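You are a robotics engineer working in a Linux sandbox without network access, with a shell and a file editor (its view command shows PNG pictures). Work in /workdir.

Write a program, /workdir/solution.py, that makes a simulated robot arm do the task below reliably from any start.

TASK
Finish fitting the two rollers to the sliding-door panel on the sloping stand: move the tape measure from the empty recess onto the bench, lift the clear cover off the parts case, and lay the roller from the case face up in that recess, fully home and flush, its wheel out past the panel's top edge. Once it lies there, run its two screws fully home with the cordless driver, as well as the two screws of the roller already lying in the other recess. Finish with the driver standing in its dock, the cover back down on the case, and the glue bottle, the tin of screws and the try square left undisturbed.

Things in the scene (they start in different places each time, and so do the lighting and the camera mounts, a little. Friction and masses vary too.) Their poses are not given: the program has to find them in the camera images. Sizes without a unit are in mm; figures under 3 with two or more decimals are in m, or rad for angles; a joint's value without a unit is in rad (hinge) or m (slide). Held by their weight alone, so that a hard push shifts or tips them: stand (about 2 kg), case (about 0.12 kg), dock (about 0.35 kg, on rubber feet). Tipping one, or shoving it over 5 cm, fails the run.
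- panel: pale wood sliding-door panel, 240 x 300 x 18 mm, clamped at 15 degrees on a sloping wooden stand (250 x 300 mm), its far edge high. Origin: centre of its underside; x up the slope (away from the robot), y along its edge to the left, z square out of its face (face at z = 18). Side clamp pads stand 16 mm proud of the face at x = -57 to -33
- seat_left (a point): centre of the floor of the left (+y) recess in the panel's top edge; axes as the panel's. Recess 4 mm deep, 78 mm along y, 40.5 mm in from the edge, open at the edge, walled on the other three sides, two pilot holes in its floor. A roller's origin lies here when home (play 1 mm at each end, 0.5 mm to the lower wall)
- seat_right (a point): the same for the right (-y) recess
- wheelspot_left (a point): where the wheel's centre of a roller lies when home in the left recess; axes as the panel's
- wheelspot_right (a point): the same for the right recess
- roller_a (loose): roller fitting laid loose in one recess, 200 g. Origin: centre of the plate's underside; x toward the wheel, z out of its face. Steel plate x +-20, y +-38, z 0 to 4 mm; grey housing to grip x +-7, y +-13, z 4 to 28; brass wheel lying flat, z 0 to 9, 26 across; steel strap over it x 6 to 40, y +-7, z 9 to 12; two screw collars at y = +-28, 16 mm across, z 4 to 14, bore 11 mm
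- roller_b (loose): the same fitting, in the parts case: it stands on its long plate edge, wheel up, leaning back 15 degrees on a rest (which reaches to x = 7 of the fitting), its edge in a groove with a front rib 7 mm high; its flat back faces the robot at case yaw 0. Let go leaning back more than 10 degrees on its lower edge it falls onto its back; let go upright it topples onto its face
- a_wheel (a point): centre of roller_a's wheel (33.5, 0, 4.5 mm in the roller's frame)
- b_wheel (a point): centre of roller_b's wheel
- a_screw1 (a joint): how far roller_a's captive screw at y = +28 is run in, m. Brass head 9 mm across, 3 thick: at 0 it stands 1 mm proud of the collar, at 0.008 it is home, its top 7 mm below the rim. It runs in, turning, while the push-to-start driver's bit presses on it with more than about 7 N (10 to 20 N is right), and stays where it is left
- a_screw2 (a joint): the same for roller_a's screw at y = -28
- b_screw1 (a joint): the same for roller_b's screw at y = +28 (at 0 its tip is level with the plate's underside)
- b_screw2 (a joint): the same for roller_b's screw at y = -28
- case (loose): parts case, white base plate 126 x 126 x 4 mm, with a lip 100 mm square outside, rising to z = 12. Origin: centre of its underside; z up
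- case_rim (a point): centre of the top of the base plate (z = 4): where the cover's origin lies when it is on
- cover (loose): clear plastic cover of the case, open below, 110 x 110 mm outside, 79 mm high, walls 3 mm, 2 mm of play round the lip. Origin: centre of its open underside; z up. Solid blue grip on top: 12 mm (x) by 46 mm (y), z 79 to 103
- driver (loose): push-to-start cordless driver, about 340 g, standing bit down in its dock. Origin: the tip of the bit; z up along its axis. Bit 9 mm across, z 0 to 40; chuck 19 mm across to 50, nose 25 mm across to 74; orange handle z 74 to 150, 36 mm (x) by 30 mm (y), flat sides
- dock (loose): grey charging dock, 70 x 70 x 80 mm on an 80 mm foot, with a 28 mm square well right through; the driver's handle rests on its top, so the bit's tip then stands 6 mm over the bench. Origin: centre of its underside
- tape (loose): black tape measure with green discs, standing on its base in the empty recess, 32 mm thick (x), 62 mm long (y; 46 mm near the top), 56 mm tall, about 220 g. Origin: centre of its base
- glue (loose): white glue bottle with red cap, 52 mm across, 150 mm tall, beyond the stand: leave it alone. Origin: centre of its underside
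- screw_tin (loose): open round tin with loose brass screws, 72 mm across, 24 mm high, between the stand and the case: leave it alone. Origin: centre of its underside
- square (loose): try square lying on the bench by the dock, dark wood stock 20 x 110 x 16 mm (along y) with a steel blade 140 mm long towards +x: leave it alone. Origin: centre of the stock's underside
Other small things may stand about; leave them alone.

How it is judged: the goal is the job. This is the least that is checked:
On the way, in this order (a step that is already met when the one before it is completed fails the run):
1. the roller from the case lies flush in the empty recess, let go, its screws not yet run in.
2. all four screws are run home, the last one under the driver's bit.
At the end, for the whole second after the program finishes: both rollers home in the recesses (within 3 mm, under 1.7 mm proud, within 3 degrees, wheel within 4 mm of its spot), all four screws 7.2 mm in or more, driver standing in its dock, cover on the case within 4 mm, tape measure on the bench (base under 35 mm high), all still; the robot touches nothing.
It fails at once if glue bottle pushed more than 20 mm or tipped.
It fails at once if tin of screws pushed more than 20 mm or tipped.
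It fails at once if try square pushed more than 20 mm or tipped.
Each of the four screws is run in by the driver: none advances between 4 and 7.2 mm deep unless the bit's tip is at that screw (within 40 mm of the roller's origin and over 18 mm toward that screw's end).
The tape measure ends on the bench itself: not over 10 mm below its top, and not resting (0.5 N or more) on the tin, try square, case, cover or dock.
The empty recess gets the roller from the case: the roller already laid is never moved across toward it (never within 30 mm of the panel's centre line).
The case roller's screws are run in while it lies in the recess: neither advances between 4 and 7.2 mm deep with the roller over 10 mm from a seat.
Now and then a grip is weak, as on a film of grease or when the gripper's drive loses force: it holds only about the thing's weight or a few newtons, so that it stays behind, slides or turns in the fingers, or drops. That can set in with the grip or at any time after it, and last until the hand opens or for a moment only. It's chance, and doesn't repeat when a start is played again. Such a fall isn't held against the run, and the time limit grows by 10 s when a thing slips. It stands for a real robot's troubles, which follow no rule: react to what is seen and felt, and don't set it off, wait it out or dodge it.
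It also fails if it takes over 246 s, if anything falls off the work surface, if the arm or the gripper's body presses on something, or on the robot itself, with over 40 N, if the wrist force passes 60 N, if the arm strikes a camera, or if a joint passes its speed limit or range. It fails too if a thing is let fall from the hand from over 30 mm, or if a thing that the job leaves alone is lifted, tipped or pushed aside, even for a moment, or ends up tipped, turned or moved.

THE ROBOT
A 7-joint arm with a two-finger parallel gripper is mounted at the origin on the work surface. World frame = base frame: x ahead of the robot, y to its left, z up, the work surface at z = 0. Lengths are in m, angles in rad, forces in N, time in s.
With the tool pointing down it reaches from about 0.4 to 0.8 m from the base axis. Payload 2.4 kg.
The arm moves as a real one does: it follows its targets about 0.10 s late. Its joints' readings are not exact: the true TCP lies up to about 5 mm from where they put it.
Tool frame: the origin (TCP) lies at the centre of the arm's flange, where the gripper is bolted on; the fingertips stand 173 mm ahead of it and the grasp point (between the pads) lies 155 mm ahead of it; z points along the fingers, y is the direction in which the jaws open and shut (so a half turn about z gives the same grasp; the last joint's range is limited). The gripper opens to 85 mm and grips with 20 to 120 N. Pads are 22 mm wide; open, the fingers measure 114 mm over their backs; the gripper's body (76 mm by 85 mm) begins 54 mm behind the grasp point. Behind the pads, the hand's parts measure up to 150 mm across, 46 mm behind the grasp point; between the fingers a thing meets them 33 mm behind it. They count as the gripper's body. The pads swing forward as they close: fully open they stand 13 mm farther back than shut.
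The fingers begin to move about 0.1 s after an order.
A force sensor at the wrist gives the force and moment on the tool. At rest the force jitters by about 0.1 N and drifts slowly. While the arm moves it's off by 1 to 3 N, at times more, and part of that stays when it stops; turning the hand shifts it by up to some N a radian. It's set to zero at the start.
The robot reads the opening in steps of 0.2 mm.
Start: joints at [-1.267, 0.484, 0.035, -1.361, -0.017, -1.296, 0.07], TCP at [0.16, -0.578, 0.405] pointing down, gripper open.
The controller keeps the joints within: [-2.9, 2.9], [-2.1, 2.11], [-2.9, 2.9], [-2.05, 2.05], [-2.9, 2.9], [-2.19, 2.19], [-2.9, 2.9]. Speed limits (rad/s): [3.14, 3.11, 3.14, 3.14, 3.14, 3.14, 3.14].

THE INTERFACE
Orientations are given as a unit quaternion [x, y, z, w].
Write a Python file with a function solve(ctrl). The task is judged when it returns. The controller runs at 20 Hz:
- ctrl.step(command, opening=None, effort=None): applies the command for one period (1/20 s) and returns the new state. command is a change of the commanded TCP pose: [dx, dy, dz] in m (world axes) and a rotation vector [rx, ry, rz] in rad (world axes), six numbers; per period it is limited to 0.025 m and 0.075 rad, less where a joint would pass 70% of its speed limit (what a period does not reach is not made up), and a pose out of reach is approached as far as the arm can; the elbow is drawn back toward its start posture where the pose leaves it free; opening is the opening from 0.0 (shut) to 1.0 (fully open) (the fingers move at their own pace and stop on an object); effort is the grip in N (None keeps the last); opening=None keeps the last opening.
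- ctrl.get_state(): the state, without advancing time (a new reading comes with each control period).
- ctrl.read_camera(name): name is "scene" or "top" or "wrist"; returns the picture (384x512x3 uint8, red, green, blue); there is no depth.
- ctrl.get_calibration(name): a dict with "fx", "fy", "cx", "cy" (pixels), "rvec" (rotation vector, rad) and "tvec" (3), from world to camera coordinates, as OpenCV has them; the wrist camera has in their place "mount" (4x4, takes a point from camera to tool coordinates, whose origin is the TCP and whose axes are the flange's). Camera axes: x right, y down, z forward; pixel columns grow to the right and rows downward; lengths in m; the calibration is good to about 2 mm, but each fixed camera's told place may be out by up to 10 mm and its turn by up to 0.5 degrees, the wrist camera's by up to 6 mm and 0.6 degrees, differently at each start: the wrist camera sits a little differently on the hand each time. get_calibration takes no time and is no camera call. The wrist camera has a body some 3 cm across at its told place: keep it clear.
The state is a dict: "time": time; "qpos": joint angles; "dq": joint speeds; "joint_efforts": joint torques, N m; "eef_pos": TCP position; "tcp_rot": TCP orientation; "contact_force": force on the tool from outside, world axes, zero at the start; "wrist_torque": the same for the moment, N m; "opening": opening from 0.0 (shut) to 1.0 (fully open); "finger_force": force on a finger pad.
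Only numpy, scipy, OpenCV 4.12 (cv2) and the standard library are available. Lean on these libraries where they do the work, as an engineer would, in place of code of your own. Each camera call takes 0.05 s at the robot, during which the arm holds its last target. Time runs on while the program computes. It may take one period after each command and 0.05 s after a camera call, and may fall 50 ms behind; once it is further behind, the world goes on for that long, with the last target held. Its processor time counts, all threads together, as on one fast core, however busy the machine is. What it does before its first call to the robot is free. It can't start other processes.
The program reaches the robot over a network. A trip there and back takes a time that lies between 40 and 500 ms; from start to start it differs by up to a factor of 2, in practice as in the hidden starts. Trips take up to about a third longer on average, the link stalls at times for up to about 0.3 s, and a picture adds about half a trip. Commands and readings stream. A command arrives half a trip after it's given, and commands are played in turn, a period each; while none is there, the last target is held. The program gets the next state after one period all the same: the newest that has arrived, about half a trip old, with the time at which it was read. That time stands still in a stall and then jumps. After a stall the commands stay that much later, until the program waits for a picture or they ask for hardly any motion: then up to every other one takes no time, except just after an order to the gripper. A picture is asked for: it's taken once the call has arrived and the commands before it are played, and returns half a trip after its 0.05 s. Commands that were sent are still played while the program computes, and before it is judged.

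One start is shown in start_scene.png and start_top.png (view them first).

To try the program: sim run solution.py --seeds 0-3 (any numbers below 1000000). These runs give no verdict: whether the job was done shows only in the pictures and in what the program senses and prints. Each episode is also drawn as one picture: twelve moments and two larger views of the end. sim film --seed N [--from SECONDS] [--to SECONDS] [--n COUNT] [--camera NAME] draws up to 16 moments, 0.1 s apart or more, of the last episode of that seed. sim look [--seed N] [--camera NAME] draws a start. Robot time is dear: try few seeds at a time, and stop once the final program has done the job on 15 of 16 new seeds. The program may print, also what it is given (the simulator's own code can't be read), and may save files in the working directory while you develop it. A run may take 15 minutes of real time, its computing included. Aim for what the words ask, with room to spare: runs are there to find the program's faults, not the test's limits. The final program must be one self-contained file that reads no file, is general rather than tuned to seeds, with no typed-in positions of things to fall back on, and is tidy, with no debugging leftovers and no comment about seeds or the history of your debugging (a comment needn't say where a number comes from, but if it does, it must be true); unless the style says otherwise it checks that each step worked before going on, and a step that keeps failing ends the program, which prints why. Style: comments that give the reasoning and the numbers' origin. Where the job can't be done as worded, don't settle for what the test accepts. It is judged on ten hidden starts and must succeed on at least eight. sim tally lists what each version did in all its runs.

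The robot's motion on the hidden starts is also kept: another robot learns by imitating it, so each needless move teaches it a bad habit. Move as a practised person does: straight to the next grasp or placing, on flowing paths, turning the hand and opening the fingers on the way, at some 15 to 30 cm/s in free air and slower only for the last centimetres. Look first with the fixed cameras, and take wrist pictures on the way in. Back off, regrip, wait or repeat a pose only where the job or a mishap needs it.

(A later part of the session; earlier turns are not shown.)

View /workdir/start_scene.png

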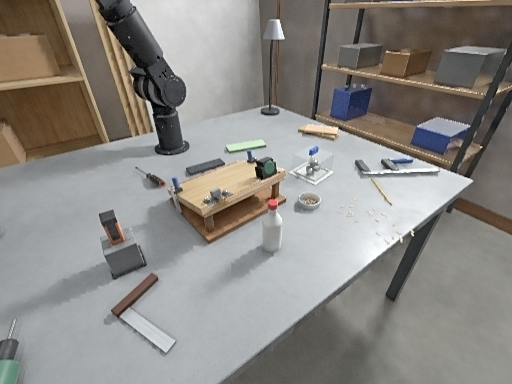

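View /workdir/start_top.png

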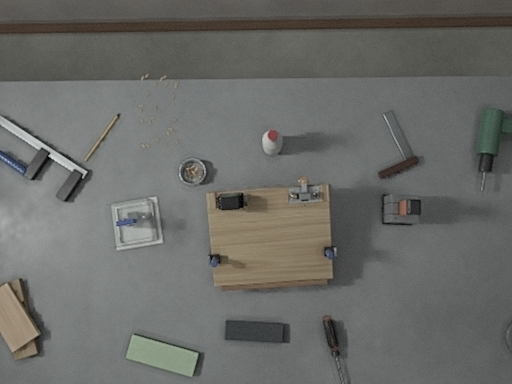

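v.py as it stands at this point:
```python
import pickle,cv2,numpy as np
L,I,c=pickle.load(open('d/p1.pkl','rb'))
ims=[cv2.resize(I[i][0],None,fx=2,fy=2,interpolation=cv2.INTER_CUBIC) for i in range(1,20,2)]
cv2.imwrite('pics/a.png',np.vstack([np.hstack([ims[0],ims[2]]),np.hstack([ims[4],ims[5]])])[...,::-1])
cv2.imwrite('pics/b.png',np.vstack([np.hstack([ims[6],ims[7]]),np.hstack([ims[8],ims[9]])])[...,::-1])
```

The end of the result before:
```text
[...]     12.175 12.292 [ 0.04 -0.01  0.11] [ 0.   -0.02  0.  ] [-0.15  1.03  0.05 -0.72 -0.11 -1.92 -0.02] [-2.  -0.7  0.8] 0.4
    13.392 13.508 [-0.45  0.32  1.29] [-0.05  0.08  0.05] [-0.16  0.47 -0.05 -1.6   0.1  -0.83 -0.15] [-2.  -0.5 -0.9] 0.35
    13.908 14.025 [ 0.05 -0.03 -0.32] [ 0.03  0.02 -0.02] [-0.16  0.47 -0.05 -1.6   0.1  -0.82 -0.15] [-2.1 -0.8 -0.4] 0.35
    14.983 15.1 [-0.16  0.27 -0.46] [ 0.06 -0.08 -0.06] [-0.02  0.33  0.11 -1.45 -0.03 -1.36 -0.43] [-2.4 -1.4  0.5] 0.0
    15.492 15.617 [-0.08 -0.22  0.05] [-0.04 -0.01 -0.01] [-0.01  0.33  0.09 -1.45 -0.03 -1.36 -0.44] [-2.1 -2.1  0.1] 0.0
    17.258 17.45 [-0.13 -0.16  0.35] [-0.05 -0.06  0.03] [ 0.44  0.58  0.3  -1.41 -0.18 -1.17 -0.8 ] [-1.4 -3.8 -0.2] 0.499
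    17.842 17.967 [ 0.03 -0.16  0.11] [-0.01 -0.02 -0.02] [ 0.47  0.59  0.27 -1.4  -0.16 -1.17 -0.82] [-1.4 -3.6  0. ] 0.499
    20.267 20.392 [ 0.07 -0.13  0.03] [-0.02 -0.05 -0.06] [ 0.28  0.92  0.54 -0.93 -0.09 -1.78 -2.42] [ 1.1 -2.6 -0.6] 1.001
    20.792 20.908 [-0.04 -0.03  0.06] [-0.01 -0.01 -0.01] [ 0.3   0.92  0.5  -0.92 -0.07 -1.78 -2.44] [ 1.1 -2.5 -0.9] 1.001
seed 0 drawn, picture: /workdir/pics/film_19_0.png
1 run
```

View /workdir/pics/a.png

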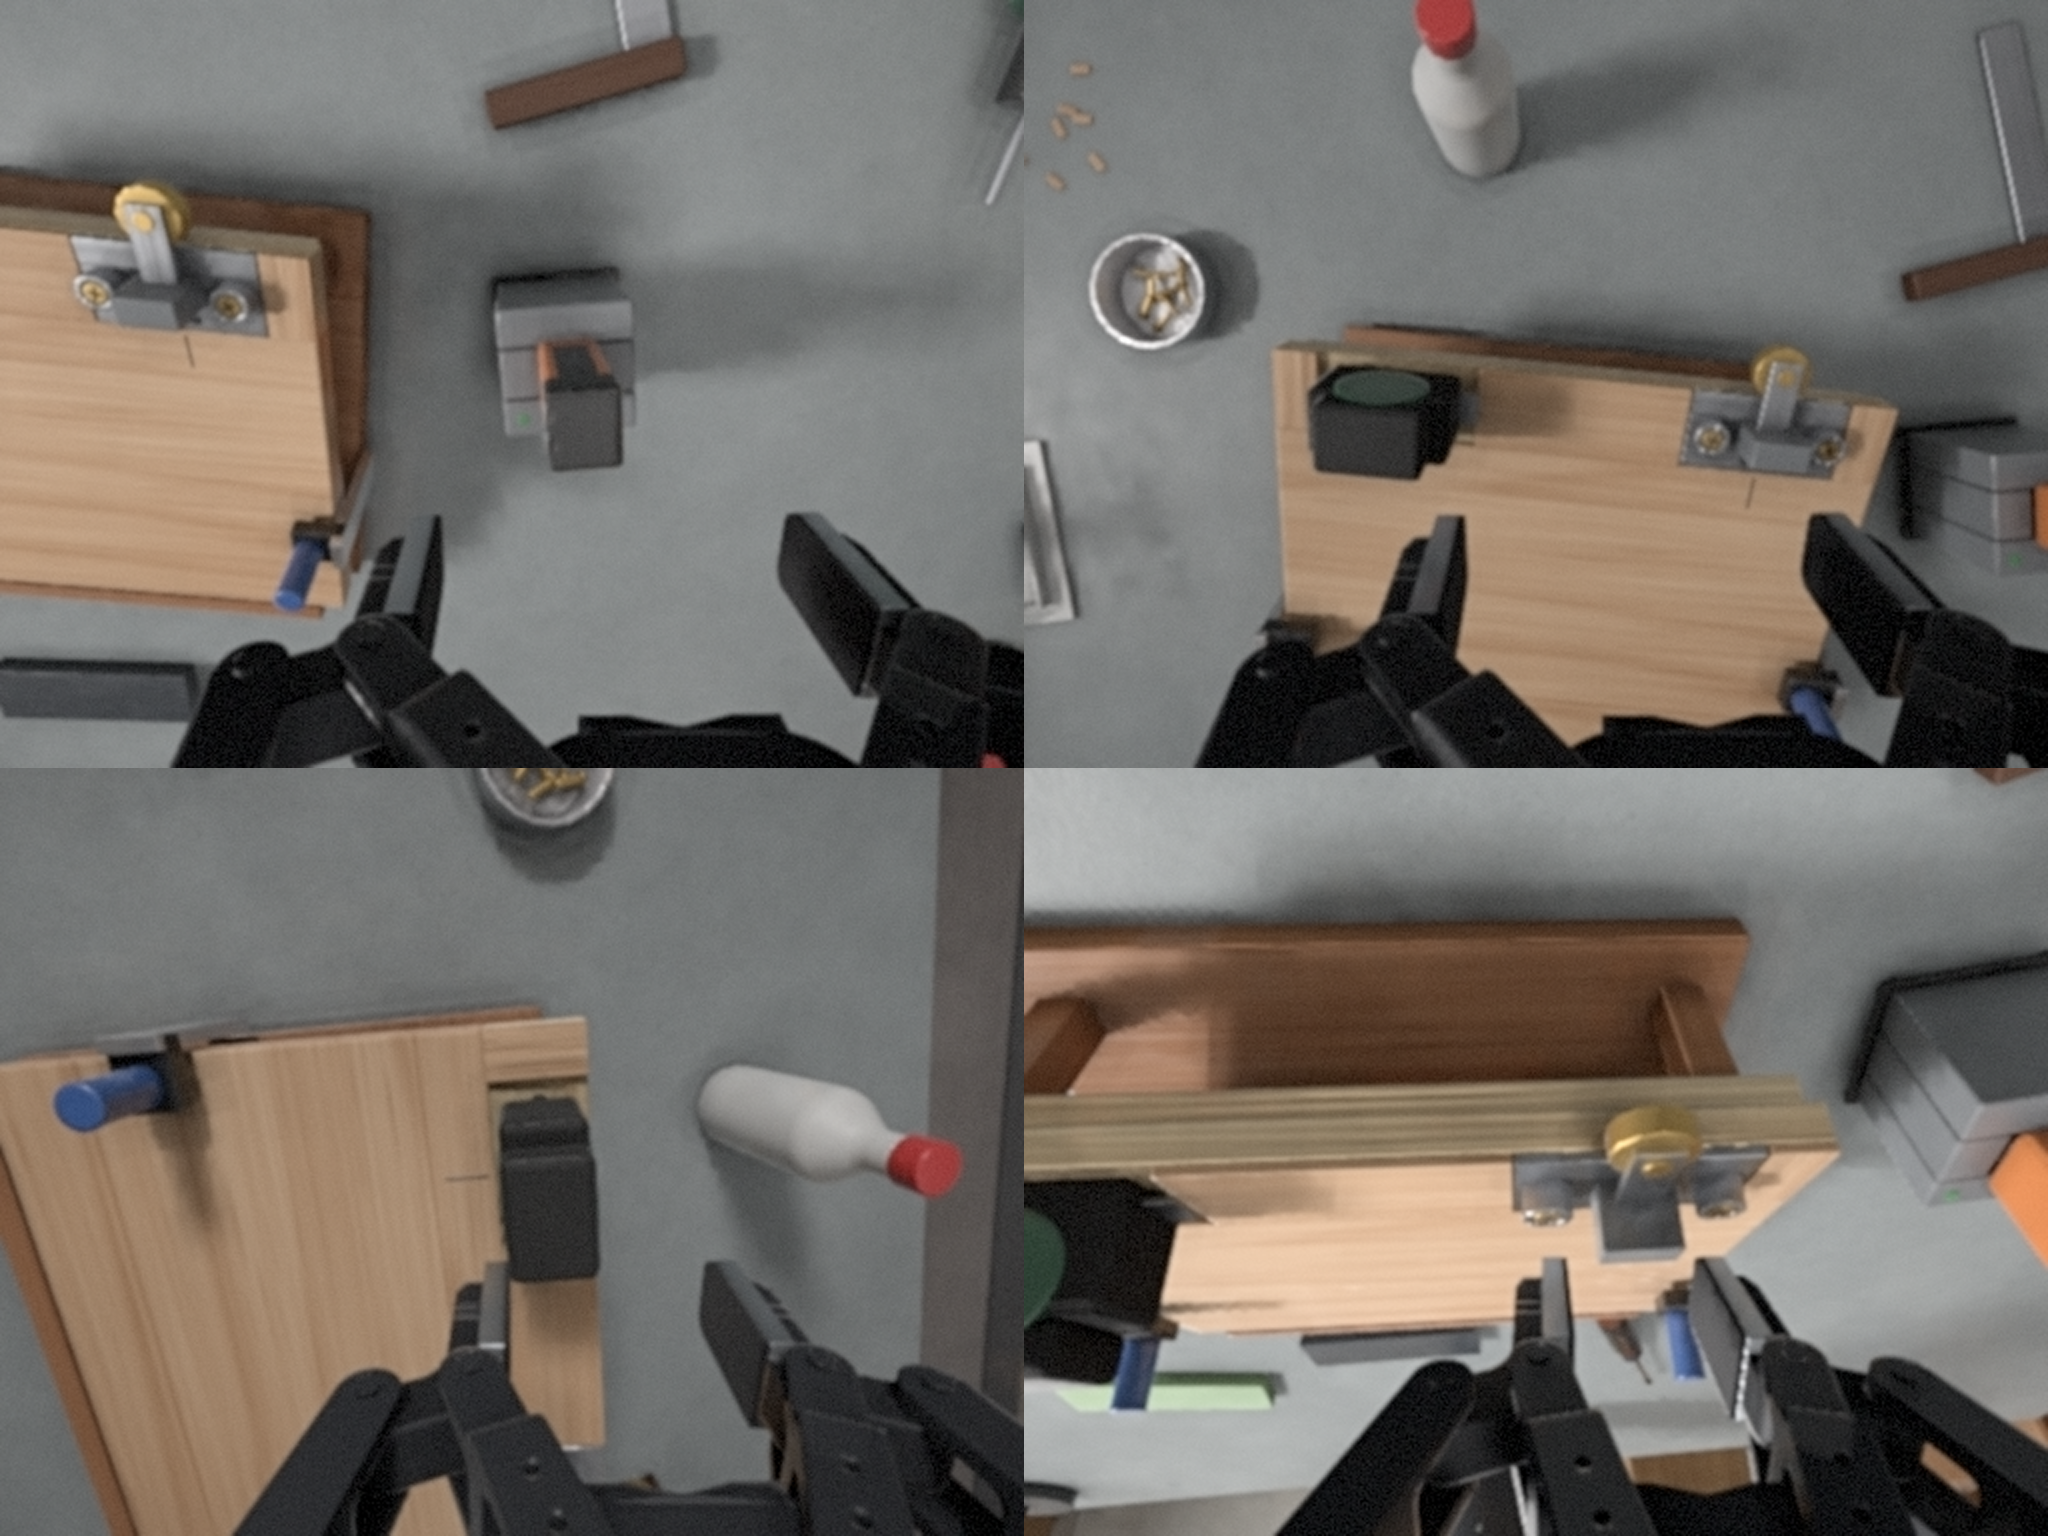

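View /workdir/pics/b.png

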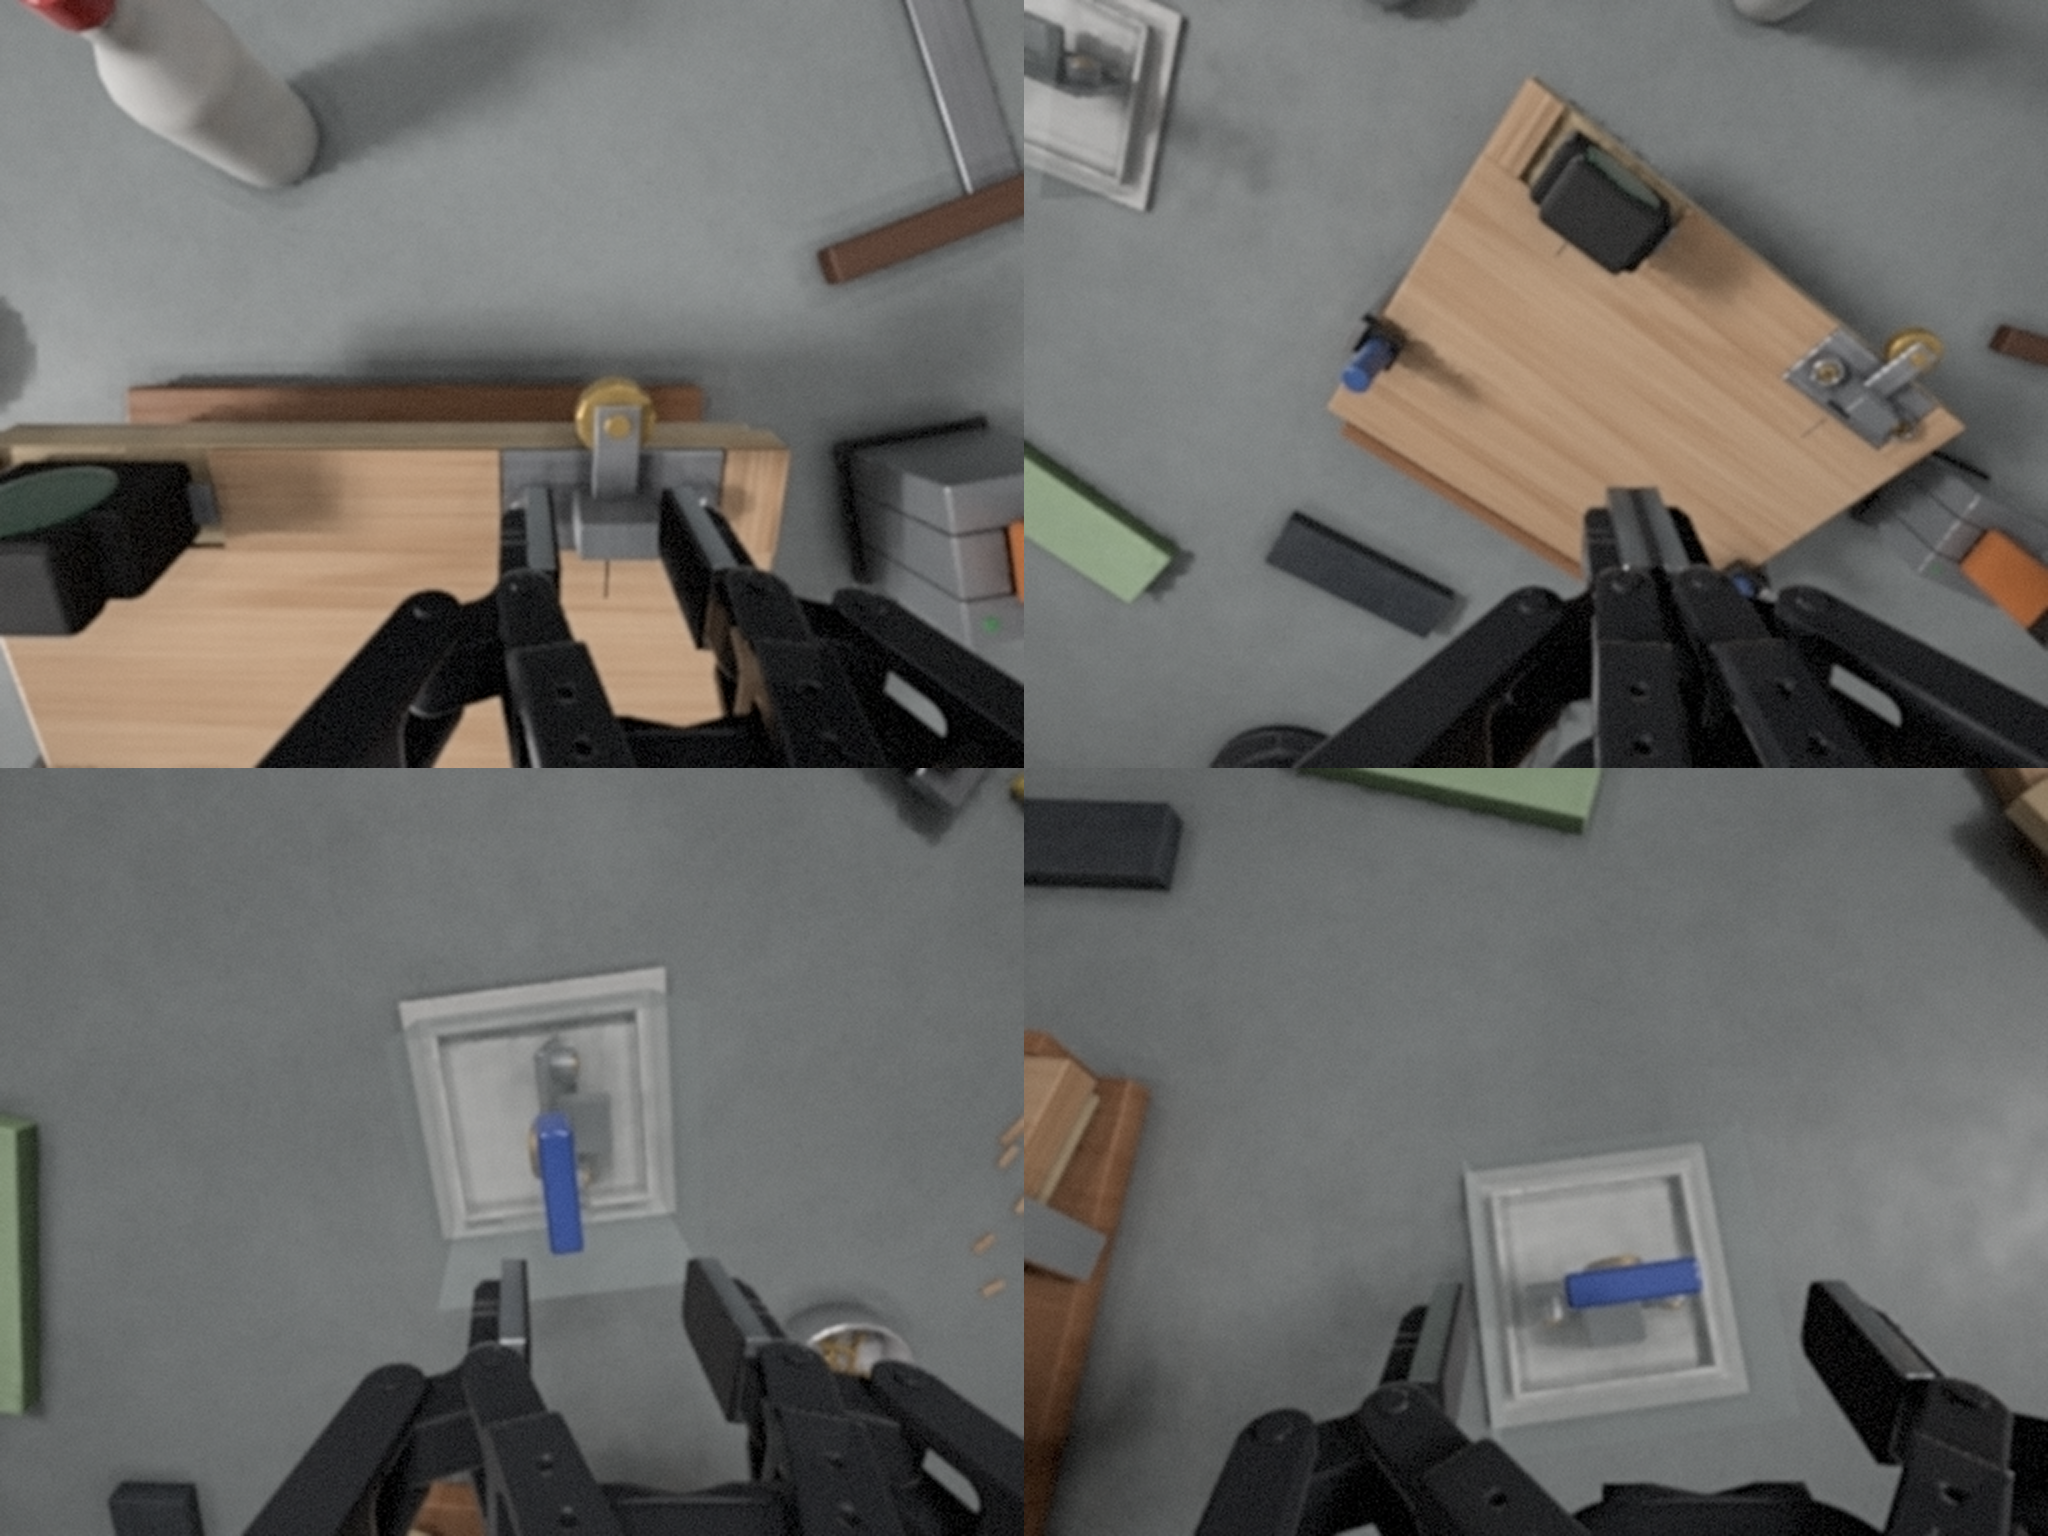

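```bash
cd /workdir; mkdir -p src; cat > src/a_fit.py <<'E'
import cv2
import numpy as np
from scipy.interpolate import BSpline
from scipy.ndimage import gaussian_filter1d
from scipy.spatial.transform import Rotation

cv2.setNumThreads(1)  # the processor time of all threads counts, so more threads gain nothing

MM = 1e-3
DEG = np.pi / 180
UP = np.array([0.0, 0.0, 1.0])


class Failure(Exception):
    """A step that cannot be completed; its text says why."""


# ---------------------------------------------------------------------------------------------
# Poses: 4x4 matrices in metres. Offsets are written in mm and degrees, like the parts' sizes.
# ---------------------------------------------------------------------------------------------

def pose(position=(0, 0, 0), rotvec=(0, 0, 0)):
    T = np.eye(4)
    T[:3, :3] = cv2.Rodrigues(np.array(rotvec, float))[0]
    T[:3, 3] = position
    return T


def shift(x=0.0, y=0.0, z=0.0):
    return pose(np.array([x, y, z]) * MM)


def turn(x=0.0, y=0.0, z=0.0):
    return pose(rotvec=np.array([x, y, z]) * DEG)


def inv(T):
    return np.linalg.inv(T)


def apply(T, points):
    return np.asarray(points) @ T[:3, :3].T + T[:3, 3]


def rotation_between(A, B):
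    """Rotation vector, in world axes, that turns pose A into pose B."""
    return Rotation.from_matrix(B[:3, :3] @ A[:3, :3].T).as_rotvec()


def offset(A, B):
    """Pose B seen from pose A: position in mm, rotation vector in degrees."""
    D = inv(A) @ B
    return D[:3, 3] / MM, Rotation.from_matrix(D[:3, :3]).as_rotvec() / DEG


def heading(T):
    """Yaw in degrees, taken from the y axis, which stays level when a thing slopes or leans."""
    return np.arctan2(-T[0, 1], T[1, 1]) / DEG


# ---------------------------------------------------------------------------------------------
# Measuring poses: the visible edges of a solid model are fitted to the edges in a picture.
# ---------------------------------------------------------------------------------------------

class Shape:
    """Boxes (x0, x1, y0, y1, z0, z1), upright cylinders (x, y, radius, z0, z1) and lines, in mm.

    `hidden` boxes only block the view. Edges are sampled about every `pitch` mm.
    """

    def __init__(self, boxes=(), cylinders=(), lines=(), hidden=(), pitch=2.0):
        self.boxes = np.array([*boxes, *hidden], float).reshape(-1, 3, 2) * MM
        self.cylinders = np.array(cylinders, float).reshape(-1, 5) * MM
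        self.pitch = pitch * MM
        segments = [np.array(line, float) * MM for line in lines]
        for box in self.boxes[:len(boxes)]:
            for corner in np.ndindex(2, 2, 2):
                for axis in np.flatnonzero(np.array(corner) == 0):
                    ends = np.tile(box[[0, 1, 2], corner], (2, 1))
                    ends[1, axis] = box[axis, 1]
                    segments.append(ends)
        samples = [np.empty((0, 6))] + [self._sample(a, b) for a, b in segments]
        for x, y, radius, z0, z1 in self.cylinders:
            a = np.linspace(0, 2 * np.pi, max(16, int(2 * np.pi * radius / self.pitch)), endpoint=False)
            c, s = np.cos(a), np.sin(a)
            samples += [np.c_[x + radius * c, y + radius * s, z + 0 * a, -s, c, 0 * a] for z in (z0, z1)]
        self.samples = np.vstack(samples)

    def _sample(self, a, b):
        length = np.linalg.norm(b - a)
        n = max(1, int(length / self.pitch))
        return np.c_[a + np.outer((np.arange(n) + 0.5) / n, b - a), np.tile((b - a) / length, (n, 1))]

    def edges(self, eye):
        """Edge points and their directions, with the cylinders' outlines as seen from `eye`."""
        samples = [self.samples]
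        for x, y, radius, z0, z1 in self.cylinders:
            dx, dy = eye[0] - x, eye[1] - y
            if np.hypot(dx, dy) > 2 * radius:
                for a in np.arctan2(dy, dx) + np.array([-1, 1]) * np.arccos(radius / np.hypot(dx, dy)):
                    rim = x + radius * np.cos(a), y + radius * np.sin(a)
                    samples.append(self._sample(np.array([*rim, z0]), np.array([*rim, z1])))
        samples = np.vstack(samples)
        return samples[:, :3], samples[:, 3:]

    def hides(self, points, eye):
        """Which points the solids hide from `eye`. Each is shrunk a hair to spare its own edges."""
        hair = 0.05 * MM
        ray = eye - points
        ray[np.abs(ray) < 1e-9] = 1e-9
        t0 = (self.boxes[:, :, 0, None] + hair - points.T) / ray.T
        t1 = (self.boxes[:, :, 1, None] - hair - points.T) / ray.T
        enter, leave = np.minimum(t0, t1).max(1), np.maximum(t0, t1).min(1)
        hidden = (np.maximum(enter, 0) < np.minimum(leave, 1)).any(0)
        a = (ray[:, :2] ** 2).sum(1)
        for x, y, radius, z0, z1 in self.cylinders:
            p = points[:, :2] - (x, y)
            b = (p * ray[:, :2]).sum(1)
            root = np.sqrt(np.maximum(b * b - a * ((p * p).sum(1) - (radius - hair) ** 2), 0))
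            t0, t1 = (z0 + hair - points[:, 2]) / ray[:, 2], (z1 - hair - points[:, 2]) / ray[:, 2]
            enter = np.maximum((-b - root) / a, np.minimum(t0, t1))
            leave = np.minimum((-b + root) / a, np.maximum(t0, t1))
            hidden |= np.maximum(enter, 0) < leave
        return hidden


class View:
    """One picture, the pose of the camera that took it, and the (shape, pose) pairs in the way."""

    def __init__(self, image, calibration, camera, blockers=()):
        self.image = image
        self.smooth = cv2.GaussianBlur(image.astype(np.float32), (0, 0), 0.7)
        self.focal = np.array([calibration["fx"], calibration["fy"]])
        self.centre = np.array([calibration["cx"], calibration["cy"]])
        self.camera = camera
        self.blockers = list(blockers)

    def project(self, points):
        p = (np.asarray(points) - self.camera[:3, 3]) @ self.camera[:3, :3]
        return p[..., :2] / np.maximum(p[..., 2:], 1e-3) * self.focal + self.centre

    def ray(self, pixels):
        p = (np.asarray(pixels, float) - self.centre) / self.focal
        return np.concatenate([p, np.ones_like(p[..., :1])], -1) @ self.camera[:3, :3].T

    def on_plane(self, pixels, plane):
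        """Where the pixels' rays meet the x-y plane of the pose `plane`."""
        eye, ray, normal = self.camera[:3, 3], self.ray(pixels), plane[:3, 2]
        return eye + ray * ((plane[:3, 3] - eye) @ normal / (ray @ normal))[..., None]

    def outline(self, shape, T):
        """The shape's visible edge points at pose T: world positions, pixels and pixel normals."""
        eye = apply(inv(T), self.camera[:3, 3])
        points, along = shape.edges(eye)
        seen = ~shape.hides(points, eye)
        points, along = apply(T, points[seen]), along[seen] @ T[:3, :3].T
        pixels = self.project(points)
        tangent = self.project(points + along * MM) - pixels
        length = np.linalg.norm(tangent, axis=1)
        seen = ((pixels > 4) & (pixels < np.array(self.image.shape[1::-1]) - 5)).all(1)
        seen &= length > 0.2 * np.median(length)  # an edge seen end-on has no direction
        for other, place in self.blockers:
            back = inv(place)
            seen &= ~other.hides(apply(back, points), apply(back, self.camera[:3, 3]))
        normals = tangent[seen, ::-1] * (-1, 1) / length[seen, None]
        return points[seen], pixels[seen], normals

    def edge_offsets(self, pixels, normals, reach):
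        """Distance along each normal to the likeliest edge within `reach` pixels, and its weight."""
        steps = np.arange(-reach - 1, reach + 1.01, 0.5)
        line = pixels[:, None] + steps[:, None] * normals[:, None]
        beside = (normals[:, ::-1] * (-1, 1))[:, None]
        profile = sum(cv2.remap(self.smooth, (line + k * beside).astype(np.float32), None, cv2.INTER_LINEAR,
                                borderMode=cv2.BORDER_REPLICATE) for k in (-1.2, 0, 1.2)) / 3
        slope = np.sqrt(((profile[:, 2:] - profile[:, :-2]) ** 2).mean(2))  # grey levels per pixel
        left, mid, right = slope[:, :-2], slope[:, 1:-1], slope[:, 2:]
        strength = edge_strength(mid) * (mid >= left) * (mid > right)
        best = np.arange(len(pixels)), (strength * np.exp(-(steps[2:-2] / reach) ** 2)).argmax(1)
        bend = np.minimum(left[best] - 2 * mid[best] + right[best], -1e-6)
        peak = np.clip(0.25 * (left[best] - right[best]) / bend, -0.25, 0.25)  # top of a parabola
        return steps[2:-2][best[1]] + peak, strength[best]

    def search(self, shape, guesses, radius, keep=1):
        """Slide each guessed pose up to `radius` mm across the picture; return the `keep` best."""
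        origin = guesses[0][:3, 3]
        depth = (origin - self.camera[:3, 3]) @ self.camera[:3, 2]
        r = int(np.clip(radius * MM * self.focal[0] / max(depth, 0.05), 1, 80))
        outlines = [(T, *self.outline(shape, T)[1:]) for T in guesses]
        outlines = [o for o in outlines if len(o[1]) >= MIN_EDGE_POINTS]
        if not outlines:
            return guesses[:1]
        everything = np.vstack([o[1] for o in outlines])
        lo, hi = everything.min(0).astype(int), everything.max(0).astype(int) + 2 * r + 2
        patch = cv2.copyMakeBorder(self.smooth, r, r, r, r, cv2.BORDER_REPLICATE)[lo[1]:hi[1], lo[0]:hi[0]]
        gx, gy = (cv2.Sobel(patch, cv2.CV_32F, i, 1 - i, scale=1 / 8) for i in (1, 0))
        xx, xy, yy = (cv2.transform(g, np.full((1, 3), 1 / 3)) for g in (gx * gx, gx * gy, gy * gy))
        maps = []  # edge strength across each of 8 directions, counting only edges that run that way
        for a in np.arange(8) * np.pi / 8:
            c, s = float(np.cos(a)), float(np.sin(a))
            across = np.abs(c * c * xx + 2 * c * s * xy + s * s * yy)
            maps.append(edge_strength(np.sqrt(across)) * (across / (xx + yy + 1e-3)) ** 3)
        results = []
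        for T, pixels, normals in outlines:
            bins = np.rint(np.arctan2(normals[:, 1], normals[:, 0]) * 8 / np.pi).astype(int) % 8
            score = np.zeros((2 * r + 1, 2 * r + 1), np.float32)
            for (u, v), k in zip((np.rint(pixels).astype(int) - lo).tolist(), bins.tolist()):
                score += maps[k][v:v + 2 * r + 1, u:u + 2 * r + 1]
            _, top, _, where = cv2.minMaxLoc(score)
            moved = T.copy()
            moved[:3, 3] = self.on_plane(self.project(T[:3, 3]) + where - r, pose(T[:3, 3]))
            results.append((top / len(pixels), moved))
        return [T for _, T in sorted(results, key=lambda result: -result[0])[:keep]]

    def refine(self, shape, start, spread, prior=None, axes=None, reaches=(4, 3, 2, 2)):
        """Robust Gauss-Newton fit. Returns the pose and the share of its edges that were found.

        `spread` says how far the pose may be from `prior`: three mm and three degrees along the
        axes of the pose `axes` (the world's by default).
        """
        T = start.copy()
        prior = start if prior is None else prior
        frame = np.kron(np.eye(2), np.eye(3) if axes is None else axes[:3, :3].T)
        stiffness = frame / (np.array(spread) * np.repeat([MM, DEG], 3))[:, None]
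        for reach in reaches:
            points, pixels, normals = self.outline(shape, T)
            if len(points) < MIN_EDGE_POINTS:
                return T, 0.0
            error, strength = self.edge_offsets(pixels, normals, reach)
            gradient = np.stack([((self.project(points + d * 1e-5) - pixels) * normals).sum(1) / 1e-5
                                 for d in np.eye(3)], 1)
            J = np.c_[gradient, np.cross(points - T[:3, 3], gradient)]
            pull = stiffness @ np.r_[prior[:3, 3] - T[:3, 3], rotation_between(T, prior)]
            step = np.zeros(6)
            for scale in np.array([1, 0.5, 0.25, 0.25]) * reach:
                # Neighbouring points share their errors, so each counts as good to a whole pixel only.
                weight = strength / (1 + ((error - J @ step) / scale) ** 2) ** 2
                step = np.linalg.solve(J.T * weight @ J + stiffness.T @ stiffness,
                                       J.T @ (weight * error) + stiffness.T @ pull)
            T[:3, :3] = pose(rotvec=step[3:])[:3, :3] @ T[:3, :3]
            T[:3, 3] += step[:3]
        return T, float(np.mean((strength > 0.15) & (np.abs(error - J @ step) < 0.8)))

    def locate(self, shape, guesses, radius, spread, axes=None, keep=1):
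        """Search round the guesses, refine the best, and return the best (pose, share of edges)."""
        return max((self.refine(shape, T, spread, axes=axes) for T in self.search(shape, guesses, radius, keep)),
                   key=lambda fit: fit[1])

    def blobs(self, hue, saturation, value=40):
        """Pixels of each patch within a range of OpenCV hues and above a saturation, largest first."""
        hsv = cv2.cvtColor(self.smooth.astype(np.uint8), cv2.COLOR_RGB2HSV)
        mask = cv2.inRange(hsv, (hue[0], saturation, value), (hue[1], 255, 255))
        _, labels, stats, _ = cv2.connectedComponentsWithStats(mask, connectivity=4)
        order = 1 + np.argsort(-stats[1:, cv2.CC_STAT_AREA])
        return [np.argwhere(labels[y:y + h, x:x + w] == i)[:, ::-1] + (x, y)
                for i, (x, y, w, h, area) in zip(order, stats[order]) if area >= 15]


MIN_EDGE_POINTS = 15


def edge_strength(slope):
    """0 for camera noise (under 1.5 grey levels per pixel), nearing 1 for any clear edge."""
    slope = np.maximum(slope - 1.5, 0)
    return slope / (slope + 5)


def yawed(T, angles):
    """Copies of a pose, turned about the vertical through its origin."""
    return [pose(T[:3, 3]) @ turn(z=a) @ pose(-T[:3, 3]) @ T for a in angles]

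E
cat > dev.py <<'E'
import pickle,glob
for f in sorted(glob.glob('src/*.py')): exec(compile(open(f).read(),f,'exec'))
np.set_printoptions(precision=2,suppress=True,linewidth=170)
def tool(s): return pose(s['eef_pos'],Rotation.from_quat(s['tcp_rot']).as_rotvec())
def draw(v,items,z=4,box=None,size=None):
    ps=[v.outline(s,T)[1] for s,T in items]
    if box is None:
        a=np.vstack(ps); 
        if len(a)==0: a=np.array([[0,0],[511,383]])
        c=(a.min(0)+a.max(0))/2;h=(a.max(0)-a.min(0)).max()/2+15
        box=(c[0]-h,c[1]-h,c[0]+h,c[1]+h)
    if size: z=size/(box[2]-box[0])
    M=np.array([[z,0,-z*box[0]],[0,z,-z*box[1]]],float)
    im=cv2.warpAffine(v.image,M,(int(round(z*(box[2]-box[0]))),int(round(z*(box[3]-box[1])))),flags=cv2.INTER_CUBIC)
    for p,c in zip(ps,[(255,0,0),(0,255,0),(0,255,255),(255,0,255)]*3):
        for q in (p-box[:2])*z: cv2.circle(im,tuple(np.rint(q*8).astype(int)),8,c,-1,cv2.LINE_AA,3)
    return im
def sheet(ims,cols,name='a'):
    h=max(i.shape[0] for i in ims);w=max(i.shape[1] for i in ims)
    S=np.zeros((h*(-(-len(ims)//cols)),w*cols,3),np.uint8)
    for k,i in enumerate(ims): S[k//cols*h:k//cols*h+i.shape[0],k%cols*w:k%cols*w+i.shape[1]]=i
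    cv2.imwrite(f'pics/{name}.png',S[...,::-1])
E
cat > v.py <<'E'
from dev import *
def pads(g,t=7.0):
    tip=173-57.4+np.sqrt(57.6**2-(g/2-5.1)**2)
    return Shape([(-11,11,g/2,g/2+t,tip-37.5,tip),(-11,11,-g/2-t,-g/2,tip-37.5,tip)],pitch=1)
L,I,c=pickle.load(open('d/p1.pkl','rb'))
ims=[]
for i in [1,5,9,13,15,17]:
    im,s,_=I[i];v=View(im,c,c['mount']);S=pads(s['opening']*85)
    T,q=v.locate(S,[np.eye(4)],8,(4,4,4,.3,.3,.3));print(offset(c['mount'],inv(T)@c['mount']),q)
    v.image=(255*(im/255)**.6).astype(np.uint8)
    if i in(1,15,17): ims.append(draw(v,[(S,T)],5,(160,225,480,384)))
sheet(ims,1)
E
python3 v.py
```

View /workdir/pics/a.png

```text
(array([-1.65, -7.3 , -2.37]), array([ 0.05, -0.17, -0.38])) 0.3641025641025641
(array([-1.63, -7.38, -2.45]), array([ 0.05, -0.19, -0.41])) 0.4282051282051282
(array([ -3.01, -10.47,  -4.56]), array([ 0.05,  0.17, -0.02])) 0.38944723618090454
(array([ -3.15, -12.29,  -7.08]), array([0.09, 0.05, 0.  ])) 0.3171355498721228
(array([-3.42, -7.3 , -7.22]), array([ 0.02,  0.  , -0.02])) 0.3560830860534125
(array([ -2.97, -10.76,  -6.01]), array([ 0.06,  0.03, -0.03])) 0.3620178041543027
```

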